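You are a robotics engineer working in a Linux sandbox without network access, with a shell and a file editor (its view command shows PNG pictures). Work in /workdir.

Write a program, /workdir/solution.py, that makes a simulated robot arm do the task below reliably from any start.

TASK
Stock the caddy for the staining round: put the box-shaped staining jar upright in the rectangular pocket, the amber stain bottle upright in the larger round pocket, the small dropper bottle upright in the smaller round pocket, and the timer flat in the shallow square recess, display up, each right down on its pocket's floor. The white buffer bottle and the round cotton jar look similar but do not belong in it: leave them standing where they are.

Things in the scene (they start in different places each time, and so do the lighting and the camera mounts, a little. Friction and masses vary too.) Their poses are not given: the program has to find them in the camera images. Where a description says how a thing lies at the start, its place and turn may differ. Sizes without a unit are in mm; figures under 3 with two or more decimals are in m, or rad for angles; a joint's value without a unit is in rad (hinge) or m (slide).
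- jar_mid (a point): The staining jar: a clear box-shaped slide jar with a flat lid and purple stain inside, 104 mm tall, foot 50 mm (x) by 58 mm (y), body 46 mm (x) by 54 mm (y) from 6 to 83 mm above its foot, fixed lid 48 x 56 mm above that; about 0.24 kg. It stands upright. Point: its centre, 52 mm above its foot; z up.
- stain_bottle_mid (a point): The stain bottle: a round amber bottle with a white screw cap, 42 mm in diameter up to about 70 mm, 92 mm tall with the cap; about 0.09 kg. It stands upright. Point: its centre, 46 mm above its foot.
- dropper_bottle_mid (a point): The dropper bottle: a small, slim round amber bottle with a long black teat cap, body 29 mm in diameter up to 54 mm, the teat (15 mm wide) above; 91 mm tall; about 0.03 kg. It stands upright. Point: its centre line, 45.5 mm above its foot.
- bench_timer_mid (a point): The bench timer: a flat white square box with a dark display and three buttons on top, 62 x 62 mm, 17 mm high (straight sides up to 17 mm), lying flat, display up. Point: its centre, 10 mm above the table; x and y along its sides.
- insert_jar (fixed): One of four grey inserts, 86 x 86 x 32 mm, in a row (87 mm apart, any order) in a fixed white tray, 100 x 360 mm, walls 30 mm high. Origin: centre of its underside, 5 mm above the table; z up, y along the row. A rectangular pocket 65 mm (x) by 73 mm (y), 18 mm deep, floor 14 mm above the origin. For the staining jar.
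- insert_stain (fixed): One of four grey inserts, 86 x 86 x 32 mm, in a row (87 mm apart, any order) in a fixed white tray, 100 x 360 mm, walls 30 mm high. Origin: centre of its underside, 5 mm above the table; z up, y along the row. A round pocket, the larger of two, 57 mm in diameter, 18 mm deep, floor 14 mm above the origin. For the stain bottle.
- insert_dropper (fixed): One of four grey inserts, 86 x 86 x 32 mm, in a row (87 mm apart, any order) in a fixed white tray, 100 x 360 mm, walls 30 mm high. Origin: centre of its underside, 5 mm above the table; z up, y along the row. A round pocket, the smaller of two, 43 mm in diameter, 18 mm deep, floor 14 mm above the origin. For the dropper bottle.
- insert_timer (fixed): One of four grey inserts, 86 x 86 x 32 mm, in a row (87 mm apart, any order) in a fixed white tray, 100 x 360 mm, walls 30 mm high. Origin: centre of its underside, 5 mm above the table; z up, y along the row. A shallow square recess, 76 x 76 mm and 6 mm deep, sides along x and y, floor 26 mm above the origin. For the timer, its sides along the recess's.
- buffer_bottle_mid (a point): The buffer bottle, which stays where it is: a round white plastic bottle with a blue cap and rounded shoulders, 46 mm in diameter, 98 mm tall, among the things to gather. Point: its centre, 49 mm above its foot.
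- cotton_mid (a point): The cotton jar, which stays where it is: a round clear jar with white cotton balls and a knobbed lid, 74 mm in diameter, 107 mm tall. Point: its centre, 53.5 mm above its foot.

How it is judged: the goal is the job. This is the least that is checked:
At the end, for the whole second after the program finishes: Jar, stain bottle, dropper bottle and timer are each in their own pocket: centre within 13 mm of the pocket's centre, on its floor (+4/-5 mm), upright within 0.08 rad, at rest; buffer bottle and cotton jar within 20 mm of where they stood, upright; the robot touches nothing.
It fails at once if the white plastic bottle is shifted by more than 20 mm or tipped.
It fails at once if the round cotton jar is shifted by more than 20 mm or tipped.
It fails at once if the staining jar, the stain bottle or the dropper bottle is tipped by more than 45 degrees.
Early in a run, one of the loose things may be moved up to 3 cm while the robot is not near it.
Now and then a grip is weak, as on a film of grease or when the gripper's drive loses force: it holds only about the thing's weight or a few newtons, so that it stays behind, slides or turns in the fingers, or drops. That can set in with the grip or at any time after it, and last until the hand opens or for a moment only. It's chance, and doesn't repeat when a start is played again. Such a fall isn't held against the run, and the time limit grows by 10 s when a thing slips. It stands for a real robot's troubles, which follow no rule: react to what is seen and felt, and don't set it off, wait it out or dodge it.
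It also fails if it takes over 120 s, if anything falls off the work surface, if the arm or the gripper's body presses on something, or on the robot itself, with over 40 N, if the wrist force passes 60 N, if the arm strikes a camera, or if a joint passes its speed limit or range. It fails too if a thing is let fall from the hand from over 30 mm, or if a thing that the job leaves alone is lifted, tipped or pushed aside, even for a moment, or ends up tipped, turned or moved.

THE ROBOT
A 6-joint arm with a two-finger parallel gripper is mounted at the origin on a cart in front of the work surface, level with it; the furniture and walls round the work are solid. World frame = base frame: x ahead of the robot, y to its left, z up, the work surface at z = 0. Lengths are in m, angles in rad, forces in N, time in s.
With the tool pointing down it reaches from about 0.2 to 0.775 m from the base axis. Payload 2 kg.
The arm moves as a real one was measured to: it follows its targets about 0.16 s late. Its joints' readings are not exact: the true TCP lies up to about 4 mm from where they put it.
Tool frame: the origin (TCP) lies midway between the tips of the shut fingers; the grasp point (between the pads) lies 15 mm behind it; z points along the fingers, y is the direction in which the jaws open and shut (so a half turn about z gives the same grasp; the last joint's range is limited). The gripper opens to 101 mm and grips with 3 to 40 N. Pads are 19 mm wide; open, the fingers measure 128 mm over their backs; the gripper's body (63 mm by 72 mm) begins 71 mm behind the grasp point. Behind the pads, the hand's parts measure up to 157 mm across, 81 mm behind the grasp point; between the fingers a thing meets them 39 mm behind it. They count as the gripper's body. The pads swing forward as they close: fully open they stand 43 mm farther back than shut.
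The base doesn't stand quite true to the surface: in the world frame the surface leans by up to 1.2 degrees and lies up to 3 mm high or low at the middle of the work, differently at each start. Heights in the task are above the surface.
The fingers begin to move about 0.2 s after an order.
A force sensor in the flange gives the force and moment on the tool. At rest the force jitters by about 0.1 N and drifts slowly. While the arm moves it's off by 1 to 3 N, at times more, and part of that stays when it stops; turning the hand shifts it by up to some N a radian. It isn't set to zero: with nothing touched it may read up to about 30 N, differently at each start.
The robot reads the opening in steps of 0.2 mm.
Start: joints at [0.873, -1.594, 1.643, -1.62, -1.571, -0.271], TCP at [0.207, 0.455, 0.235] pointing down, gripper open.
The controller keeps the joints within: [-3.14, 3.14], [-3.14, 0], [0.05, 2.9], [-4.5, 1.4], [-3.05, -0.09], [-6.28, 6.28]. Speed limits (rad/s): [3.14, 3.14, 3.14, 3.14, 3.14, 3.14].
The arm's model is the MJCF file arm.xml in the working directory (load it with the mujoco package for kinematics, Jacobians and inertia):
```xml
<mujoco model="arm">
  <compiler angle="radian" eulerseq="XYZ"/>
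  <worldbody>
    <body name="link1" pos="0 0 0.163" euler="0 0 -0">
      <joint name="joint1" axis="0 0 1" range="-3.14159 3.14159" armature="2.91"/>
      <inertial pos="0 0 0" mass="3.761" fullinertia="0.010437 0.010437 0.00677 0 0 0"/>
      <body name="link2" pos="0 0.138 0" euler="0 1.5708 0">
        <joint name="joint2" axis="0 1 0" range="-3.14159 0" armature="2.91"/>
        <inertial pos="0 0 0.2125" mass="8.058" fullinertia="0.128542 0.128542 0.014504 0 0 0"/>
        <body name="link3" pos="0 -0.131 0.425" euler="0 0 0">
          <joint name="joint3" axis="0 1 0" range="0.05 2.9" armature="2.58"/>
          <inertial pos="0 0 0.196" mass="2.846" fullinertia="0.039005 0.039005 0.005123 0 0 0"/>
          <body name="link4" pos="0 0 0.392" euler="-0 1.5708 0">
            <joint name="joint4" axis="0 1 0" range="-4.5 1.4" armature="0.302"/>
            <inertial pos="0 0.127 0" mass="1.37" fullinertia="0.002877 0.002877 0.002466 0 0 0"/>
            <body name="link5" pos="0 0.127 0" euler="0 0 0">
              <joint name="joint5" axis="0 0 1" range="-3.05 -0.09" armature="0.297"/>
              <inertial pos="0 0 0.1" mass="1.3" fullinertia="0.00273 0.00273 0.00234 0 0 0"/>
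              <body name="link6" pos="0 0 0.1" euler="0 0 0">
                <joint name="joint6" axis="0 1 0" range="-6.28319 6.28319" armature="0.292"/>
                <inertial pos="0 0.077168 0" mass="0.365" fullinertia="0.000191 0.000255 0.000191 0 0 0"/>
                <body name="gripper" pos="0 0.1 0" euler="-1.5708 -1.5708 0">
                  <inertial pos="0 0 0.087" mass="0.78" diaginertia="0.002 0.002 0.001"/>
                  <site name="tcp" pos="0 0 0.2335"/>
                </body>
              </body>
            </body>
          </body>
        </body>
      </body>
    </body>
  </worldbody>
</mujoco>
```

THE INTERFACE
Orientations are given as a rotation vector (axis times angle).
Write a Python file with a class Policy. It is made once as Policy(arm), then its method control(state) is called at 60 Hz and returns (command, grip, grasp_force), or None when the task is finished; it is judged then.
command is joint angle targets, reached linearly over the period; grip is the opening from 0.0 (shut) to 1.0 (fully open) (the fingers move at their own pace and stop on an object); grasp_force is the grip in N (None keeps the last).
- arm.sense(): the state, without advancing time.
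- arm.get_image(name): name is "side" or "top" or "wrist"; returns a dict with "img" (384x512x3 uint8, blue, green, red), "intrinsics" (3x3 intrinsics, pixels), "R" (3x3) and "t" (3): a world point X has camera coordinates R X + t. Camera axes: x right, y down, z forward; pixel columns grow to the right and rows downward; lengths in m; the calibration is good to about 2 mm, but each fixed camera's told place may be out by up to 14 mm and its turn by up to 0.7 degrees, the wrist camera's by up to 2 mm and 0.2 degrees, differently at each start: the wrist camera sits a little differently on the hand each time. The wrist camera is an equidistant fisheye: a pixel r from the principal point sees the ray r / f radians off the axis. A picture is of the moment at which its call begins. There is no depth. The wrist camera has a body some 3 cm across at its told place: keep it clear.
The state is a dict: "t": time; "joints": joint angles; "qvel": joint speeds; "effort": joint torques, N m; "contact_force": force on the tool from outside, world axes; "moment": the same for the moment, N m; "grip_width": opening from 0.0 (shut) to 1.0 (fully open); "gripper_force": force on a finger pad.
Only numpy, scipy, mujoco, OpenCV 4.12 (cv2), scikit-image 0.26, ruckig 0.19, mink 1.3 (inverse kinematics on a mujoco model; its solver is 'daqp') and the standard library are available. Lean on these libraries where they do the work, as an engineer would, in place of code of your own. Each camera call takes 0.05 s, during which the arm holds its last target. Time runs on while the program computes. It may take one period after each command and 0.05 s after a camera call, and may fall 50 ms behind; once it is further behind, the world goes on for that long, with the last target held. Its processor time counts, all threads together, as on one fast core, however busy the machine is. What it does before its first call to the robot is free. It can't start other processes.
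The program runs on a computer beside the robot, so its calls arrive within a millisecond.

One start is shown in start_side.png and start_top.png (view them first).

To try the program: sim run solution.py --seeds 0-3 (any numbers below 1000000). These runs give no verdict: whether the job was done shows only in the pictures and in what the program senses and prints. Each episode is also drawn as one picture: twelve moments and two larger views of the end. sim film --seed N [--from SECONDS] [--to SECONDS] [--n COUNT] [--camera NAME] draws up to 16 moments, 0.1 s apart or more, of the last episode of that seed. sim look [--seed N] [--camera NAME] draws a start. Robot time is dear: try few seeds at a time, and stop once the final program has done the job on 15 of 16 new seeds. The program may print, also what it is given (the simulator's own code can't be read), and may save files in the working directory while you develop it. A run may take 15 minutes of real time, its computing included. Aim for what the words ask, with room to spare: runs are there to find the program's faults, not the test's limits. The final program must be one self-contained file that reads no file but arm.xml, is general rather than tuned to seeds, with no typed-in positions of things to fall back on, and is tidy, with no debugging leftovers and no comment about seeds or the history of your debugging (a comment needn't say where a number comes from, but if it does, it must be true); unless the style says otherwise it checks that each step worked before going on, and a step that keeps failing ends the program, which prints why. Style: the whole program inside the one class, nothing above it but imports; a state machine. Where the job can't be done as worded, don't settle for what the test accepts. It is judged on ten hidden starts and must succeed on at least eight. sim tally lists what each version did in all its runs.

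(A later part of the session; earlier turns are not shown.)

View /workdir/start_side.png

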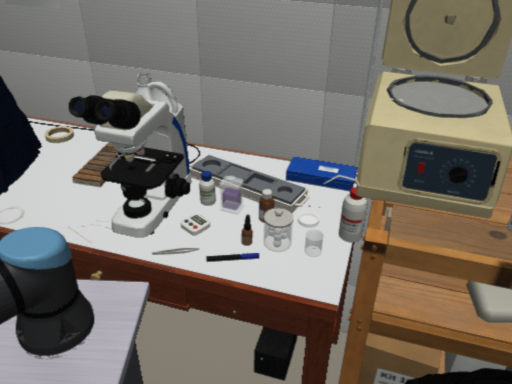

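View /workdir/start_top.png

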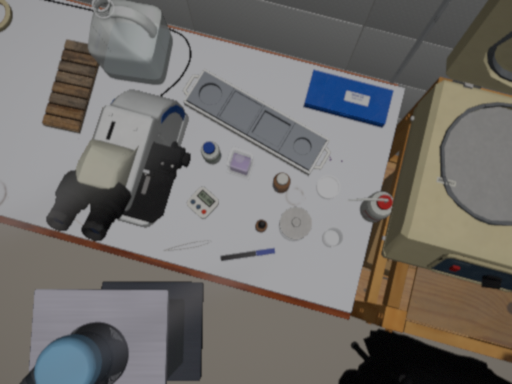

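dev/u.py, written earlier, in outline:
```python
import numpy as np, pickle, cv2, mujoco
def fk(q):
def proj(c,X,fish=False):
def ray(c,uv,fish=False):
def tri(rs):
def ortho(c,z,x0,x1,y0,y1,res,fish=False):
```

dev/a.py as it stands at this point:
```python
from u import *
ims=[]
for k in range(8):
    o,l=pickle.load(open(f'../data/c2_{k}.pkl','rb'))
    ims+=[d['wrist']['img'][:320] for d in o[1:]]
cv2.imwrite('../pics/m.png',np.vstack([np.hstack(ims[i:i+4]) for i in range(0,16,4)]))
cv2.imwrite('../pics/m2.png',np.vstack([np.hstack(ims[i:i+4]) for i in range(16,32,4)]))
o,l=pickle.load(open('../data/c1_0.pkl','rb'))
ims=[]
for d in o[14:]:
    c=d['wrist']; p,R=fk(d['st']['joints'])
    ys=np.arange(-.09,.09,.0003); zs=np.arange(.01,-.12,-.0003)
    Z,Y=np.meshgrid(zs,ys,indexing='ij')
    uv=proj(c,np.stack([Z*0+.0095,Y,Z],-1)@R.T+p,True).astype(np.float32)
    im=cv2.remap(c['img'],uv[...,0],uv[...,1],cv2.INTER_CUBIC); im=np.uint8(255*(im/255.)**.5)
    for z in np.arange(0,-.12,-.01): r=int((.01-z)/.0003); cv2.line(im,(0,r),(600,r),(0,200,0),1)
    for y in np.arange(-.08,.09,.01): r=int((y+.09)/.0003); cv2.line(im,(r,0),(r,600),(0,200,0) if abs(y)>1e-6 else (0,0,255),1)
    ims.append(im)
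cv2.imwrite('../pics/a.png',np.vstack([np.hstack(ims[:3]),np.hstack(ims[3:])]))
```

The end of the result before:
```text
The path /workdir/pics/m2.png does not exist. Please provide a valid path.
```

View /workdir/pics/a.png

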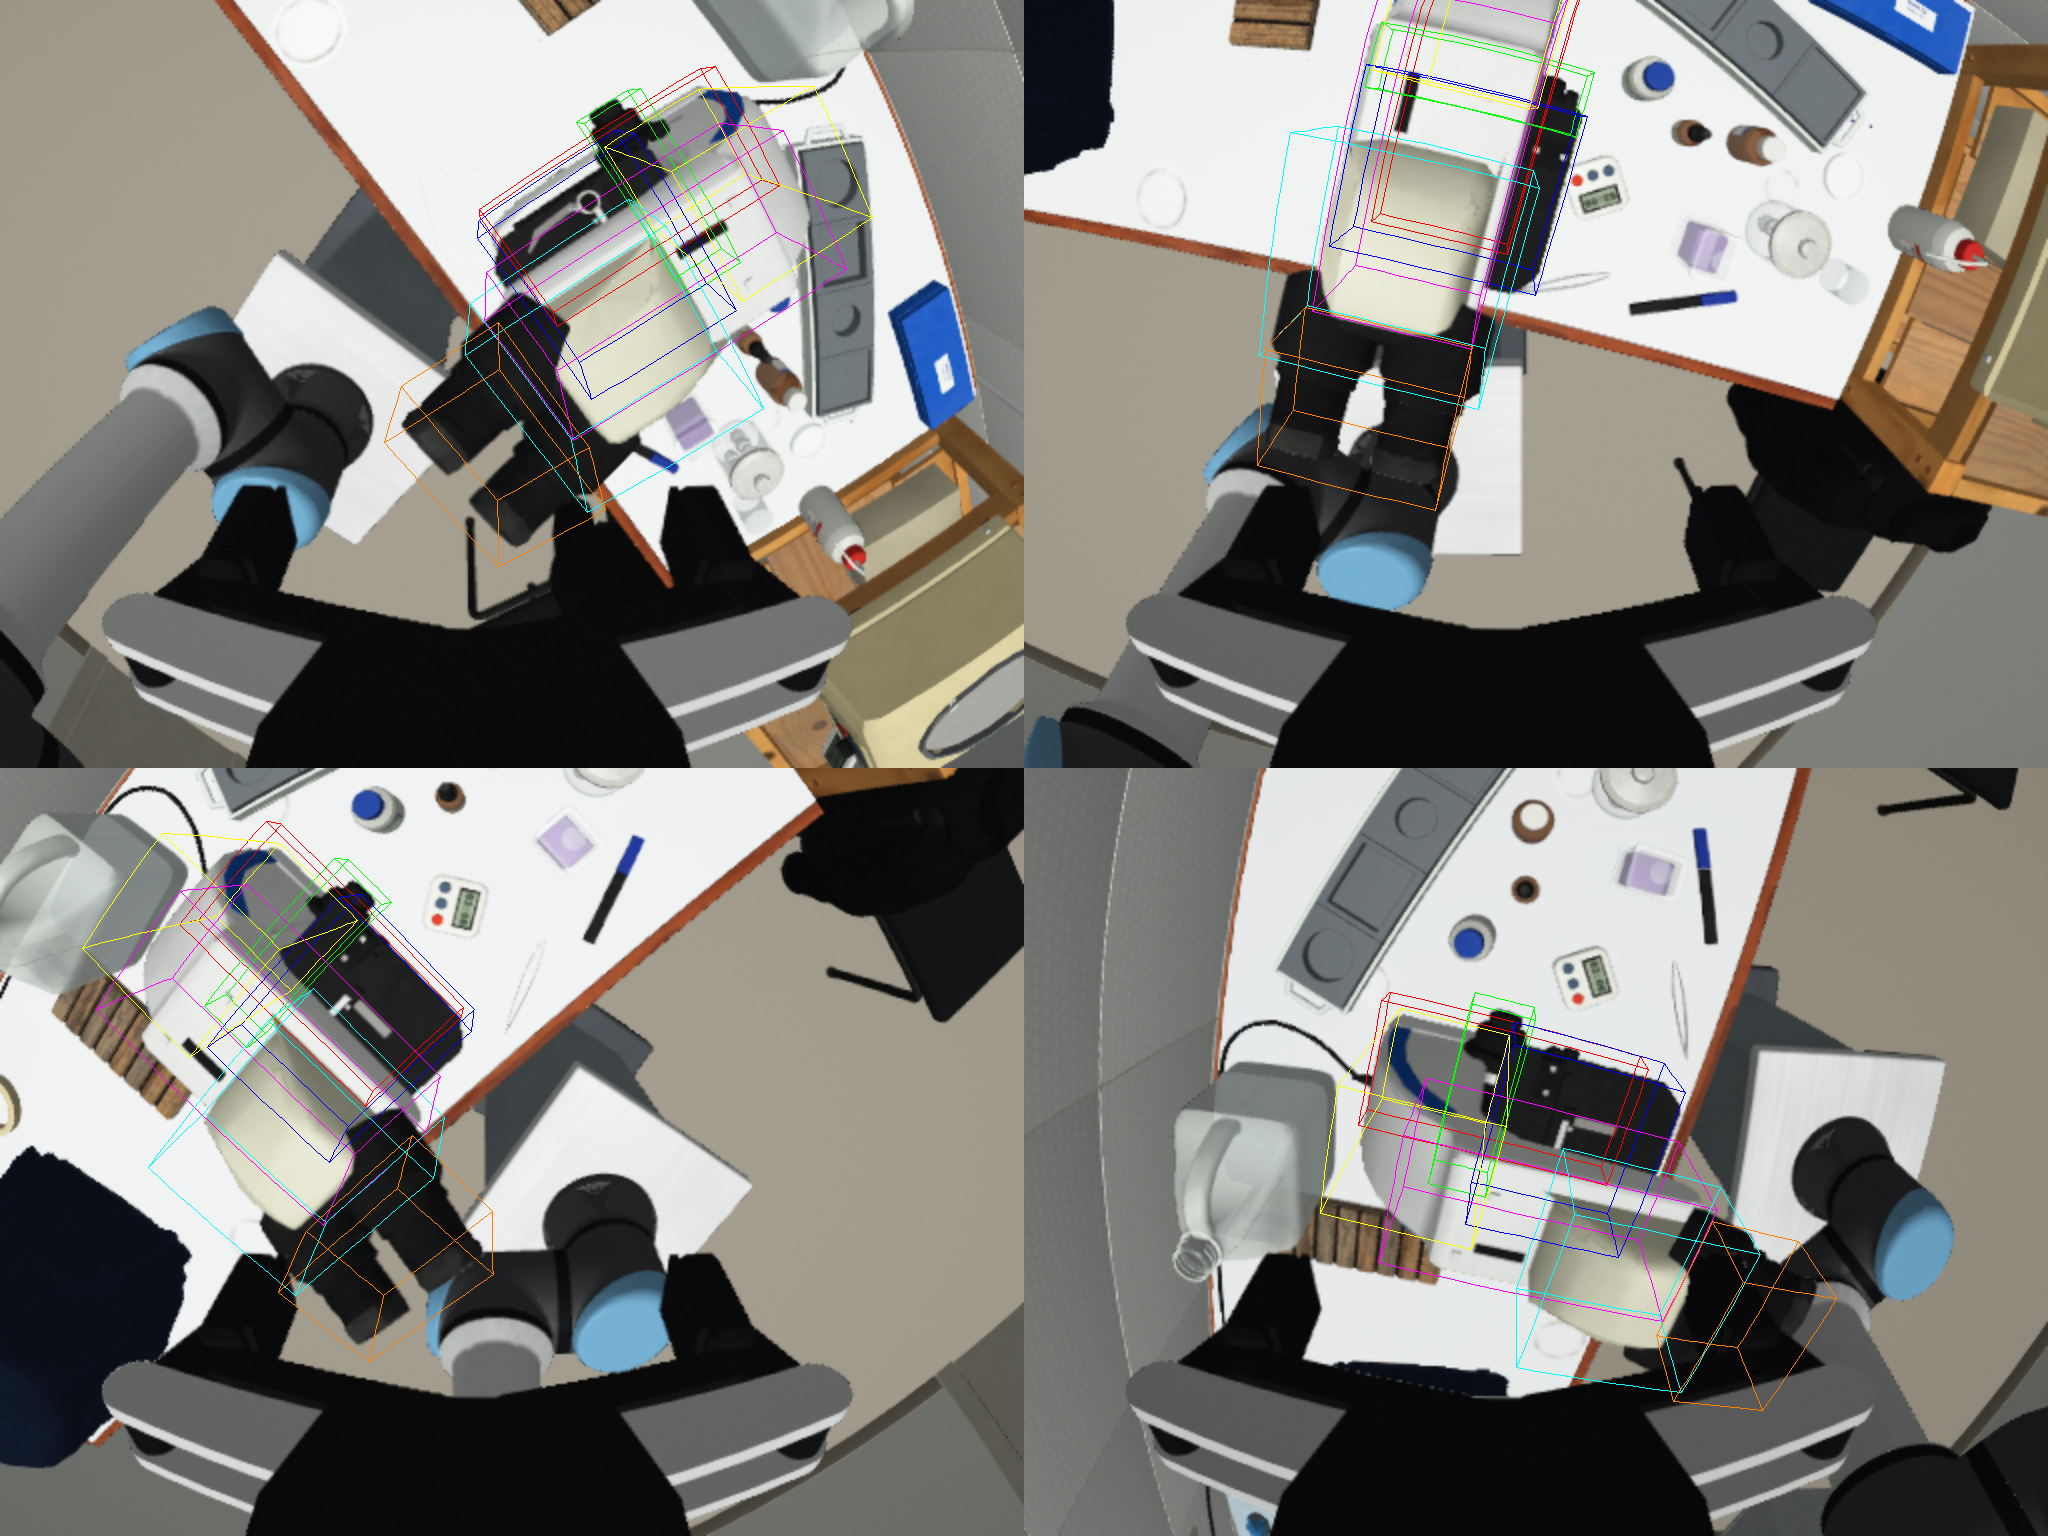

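```bash
cd /workdir; ls data; rm data/c2_*; sed -i "s/k=len(.*/k=os.urandom(3).hex()/" dev/cap2.py; sim run dev/cap2.py --seeds 4-11 | grep -c ran; cd dev; sed -i "s/^for k in range(8):/import glob\nfor f in sorted(glob.glob('..\/data\/c2_*')):/; s/open(f'..\/data\/c2_{k}.pkl'/open(f/" a.py; python a.py && ls ../data
```

```text
c0_0.pkl
c0_1.pkl
c1_0.pkl
c2_0.pkl
c2_1.pkl
8
c0_0.pkl
c0_1.pkl
c1_0.pkl
c2_010f91.pkl
c2_160b83.pkl
c2_4b6db0.pkl
c2_6414d4.pkl
c2_714827.pkl
c2_93493e.pkl
c2_b3604e.pkl
c2_bf7ff5.pkl
```

View /workdir/pics/m.png

View /workdir/pics/m2.png

View /workdir/pics/a.png

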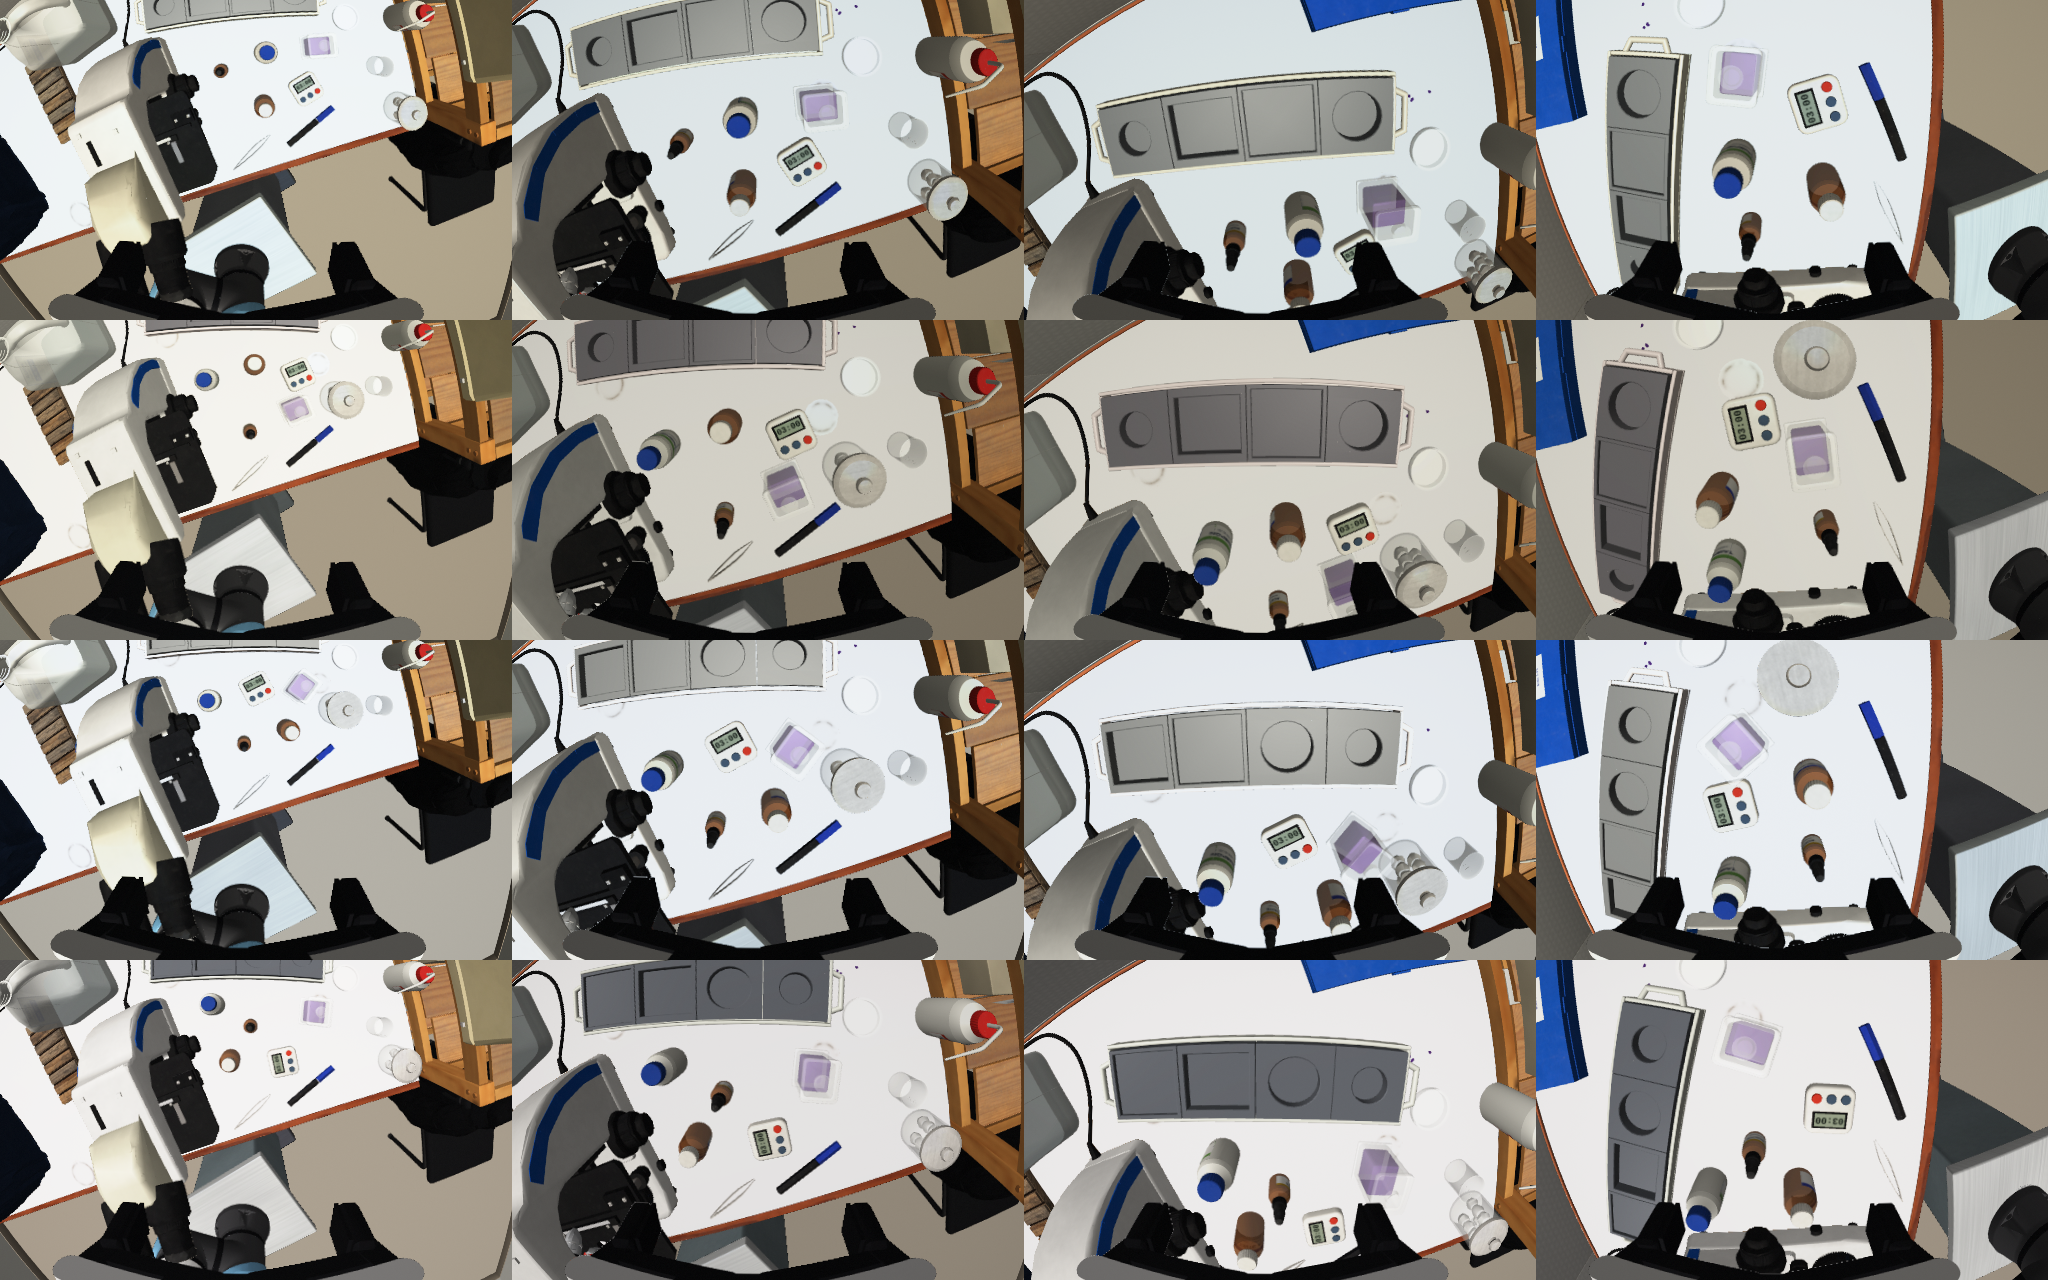

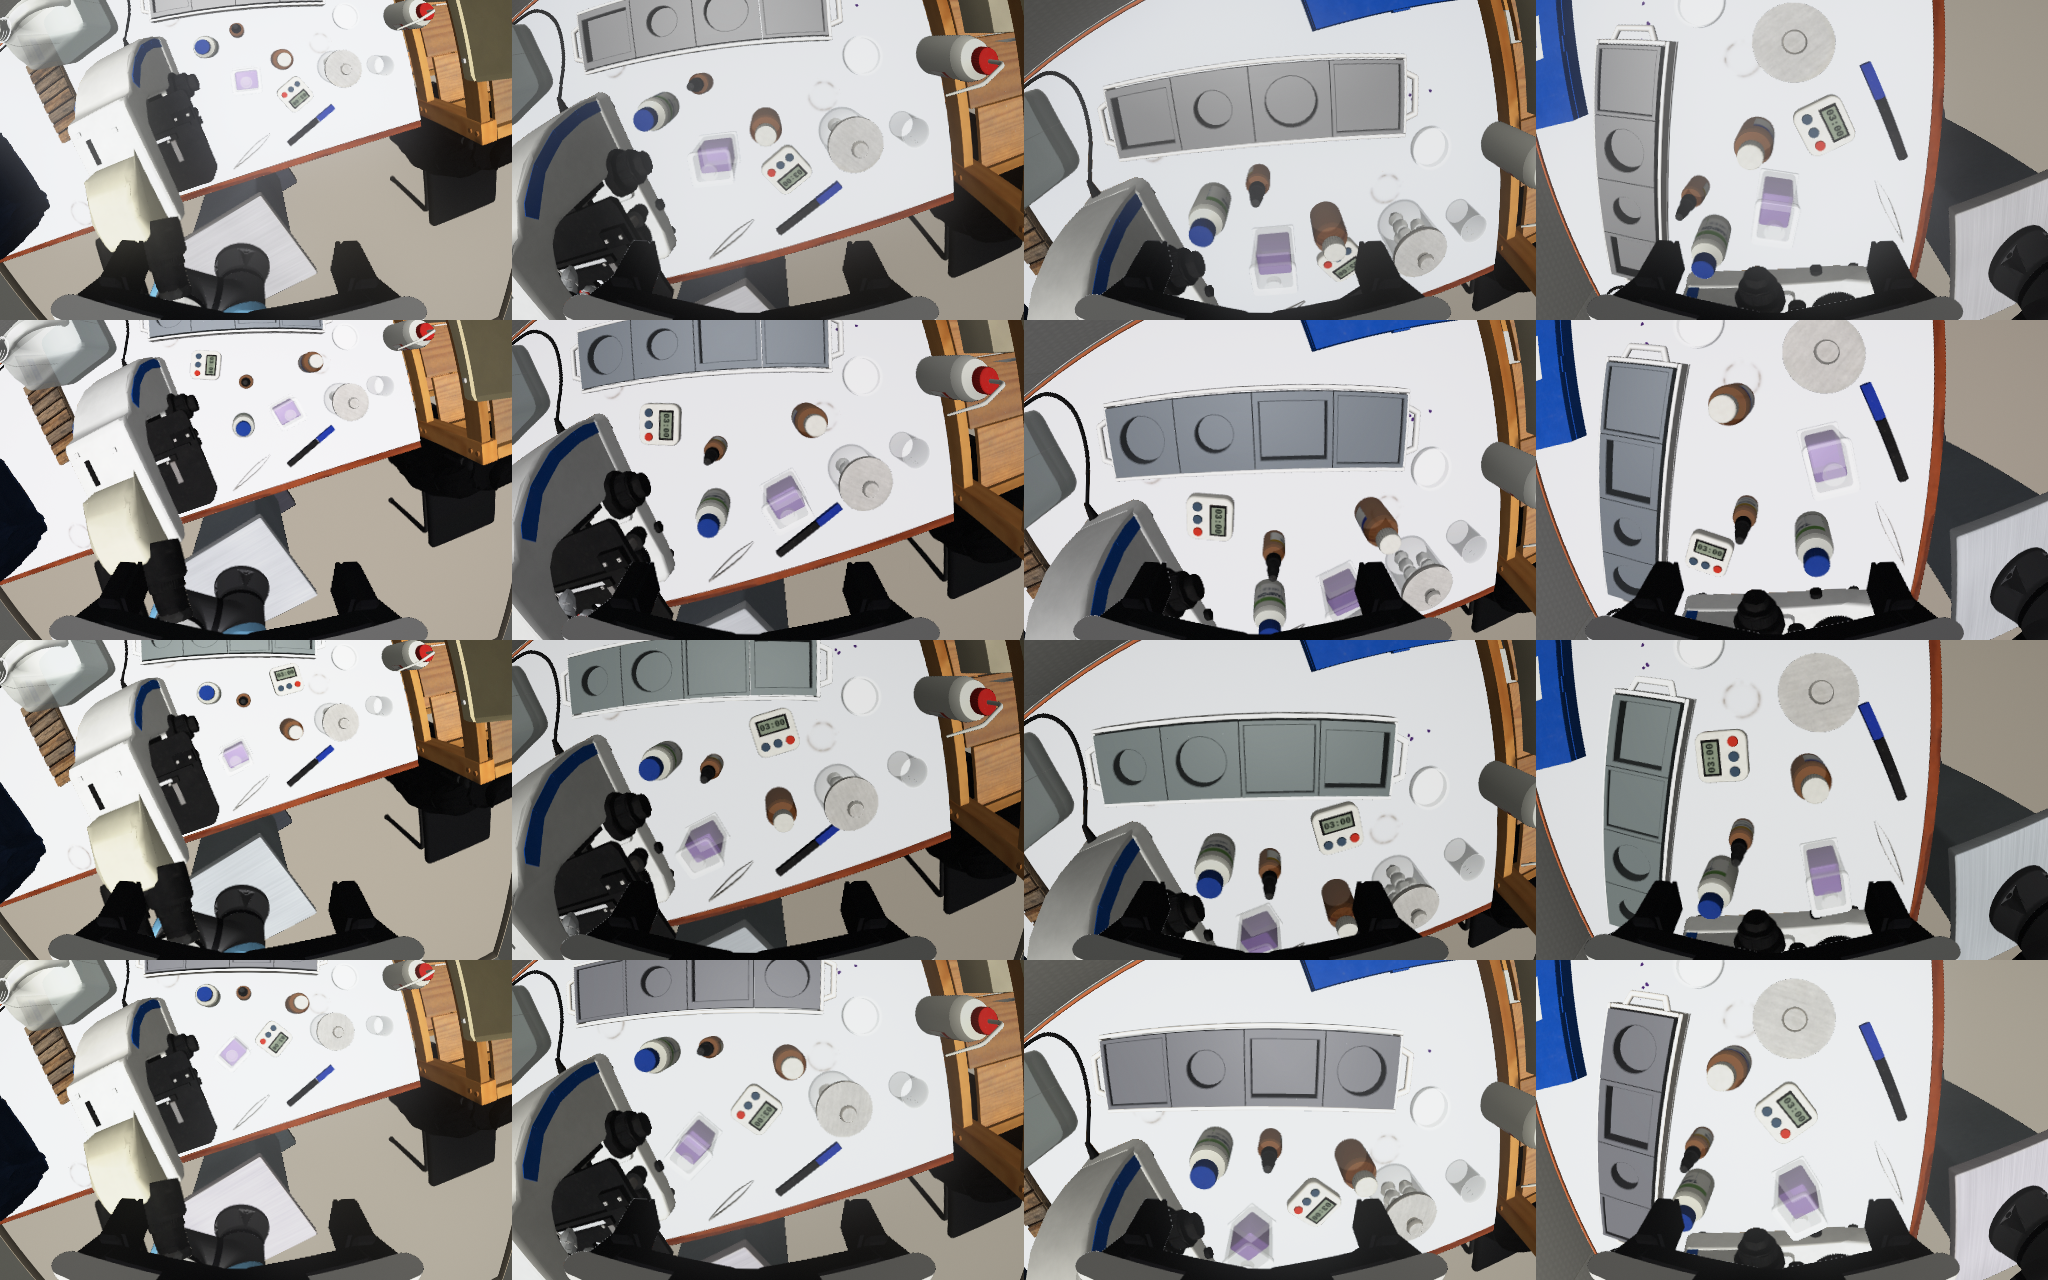

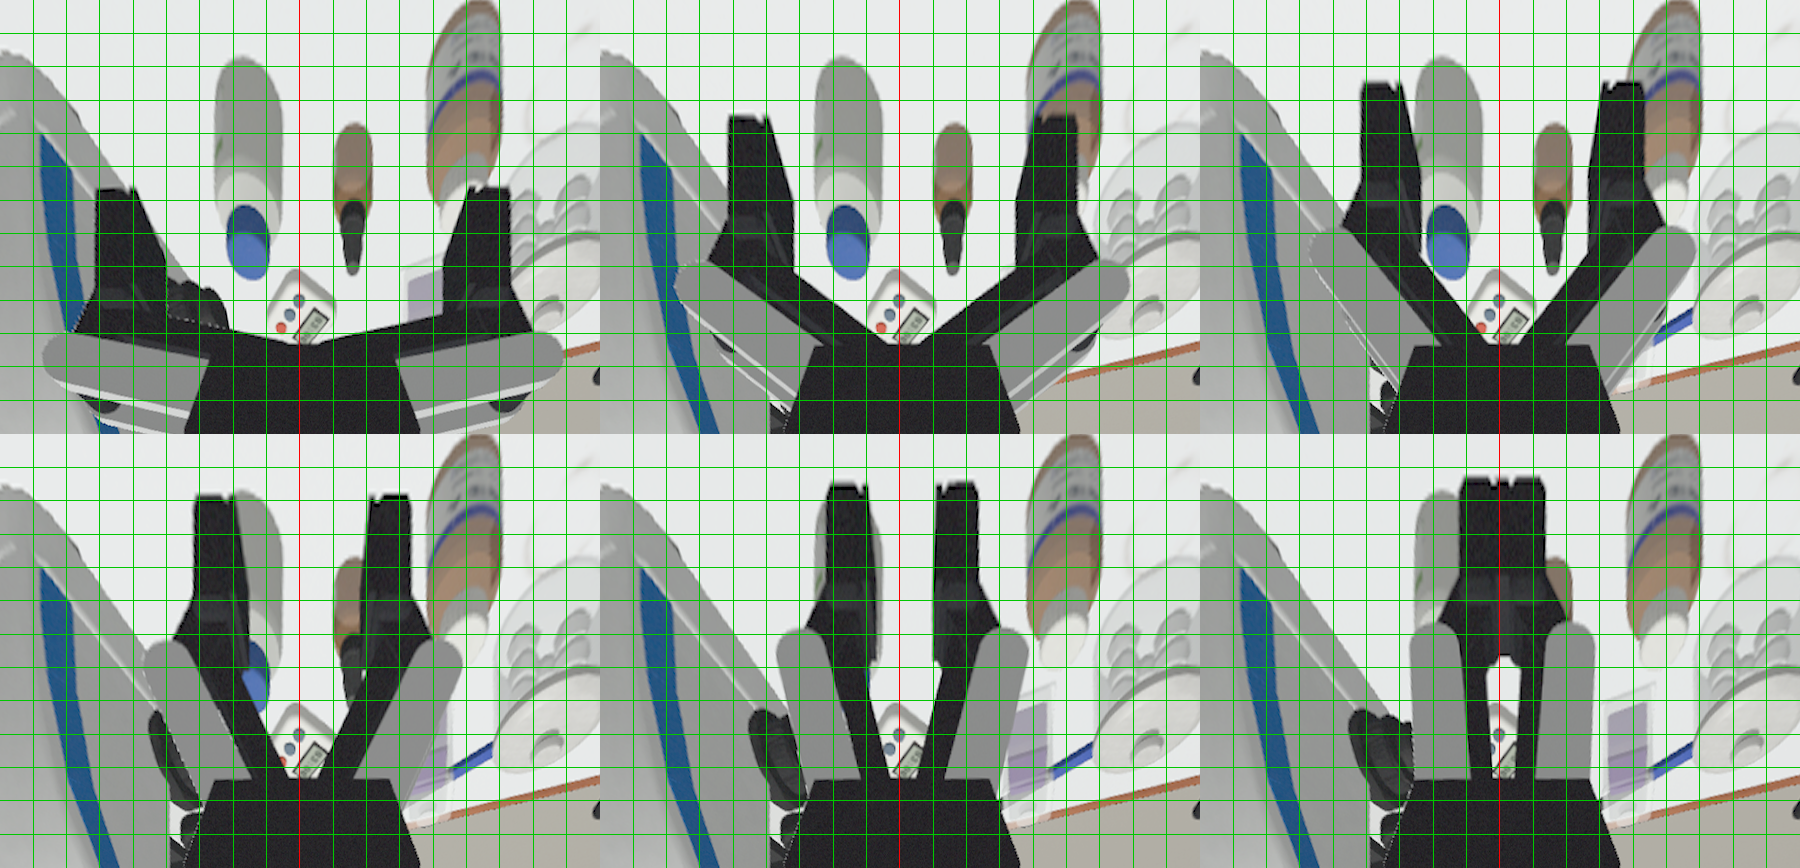

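```bash
cd /workdir/dev; cat > a.py <<'E'
from u import *
o,l=pickle.load(open('../data/c1_0.pkl','rb'))
def plane(c,O,ex,ey,h=.05,res=.0002,hy=None):
    a=np.arange(-h,h,res); b=a if hy is None else np.arange(hy[0],hy[1],res)
    V,U=np.meshgrid(b[::-1],a,indexing='ij')
    uv=proj(c,np.array(O)+U[...,None]*ex+V[...,None]*ey,True).astype(np.float32)
    im=cv2.remap(c['img'],uv[...,0],uv[...,1],cv2.INTER_CUBIC)
    for k in range(0,len(a),50): cv2.line(im,(k,0),(k,len(b)),(0,200,0) if k!=250 else (0,0,255),1)
    for k in range(0,len(b),50): cv2.line(im,(0,len(b)-1-k),(len(a),len(b)-1-k),(0,200,0),1)
    return im
a=.36
ex=np.array([np.sin(a),-np.cos(a),0]); ey=np.array([np.cos(a),np.sin(a),0])
r1=[plane(o[v]['wrist'],[.368,-.243,.024],ex,ey) for v in (9,10,11,12)]
def side(v,O):
    c=o[v]['wrist']; d=np.array(O)+c['R'].T@c['t']; d[2]=0; d/=np.linalg.norm(d)
    return plane(c,O,np.array([d[1],-d[0],0]),np.array([0,0,1.]),hy=(-.03,.15))
r2=[side(14,[.4285,-.4092,.005]),side(14,[.4357,-.3396,.005]),side(11,[.4887,-.2884,.004]),side(13,[.318,-.36,.004])]
cv2.imwrite('../pics/a.png',np.vstack([np.hstack(r1),np.hstack(r2)]))
E
python a.py
```

View /workdir/pics/a.png

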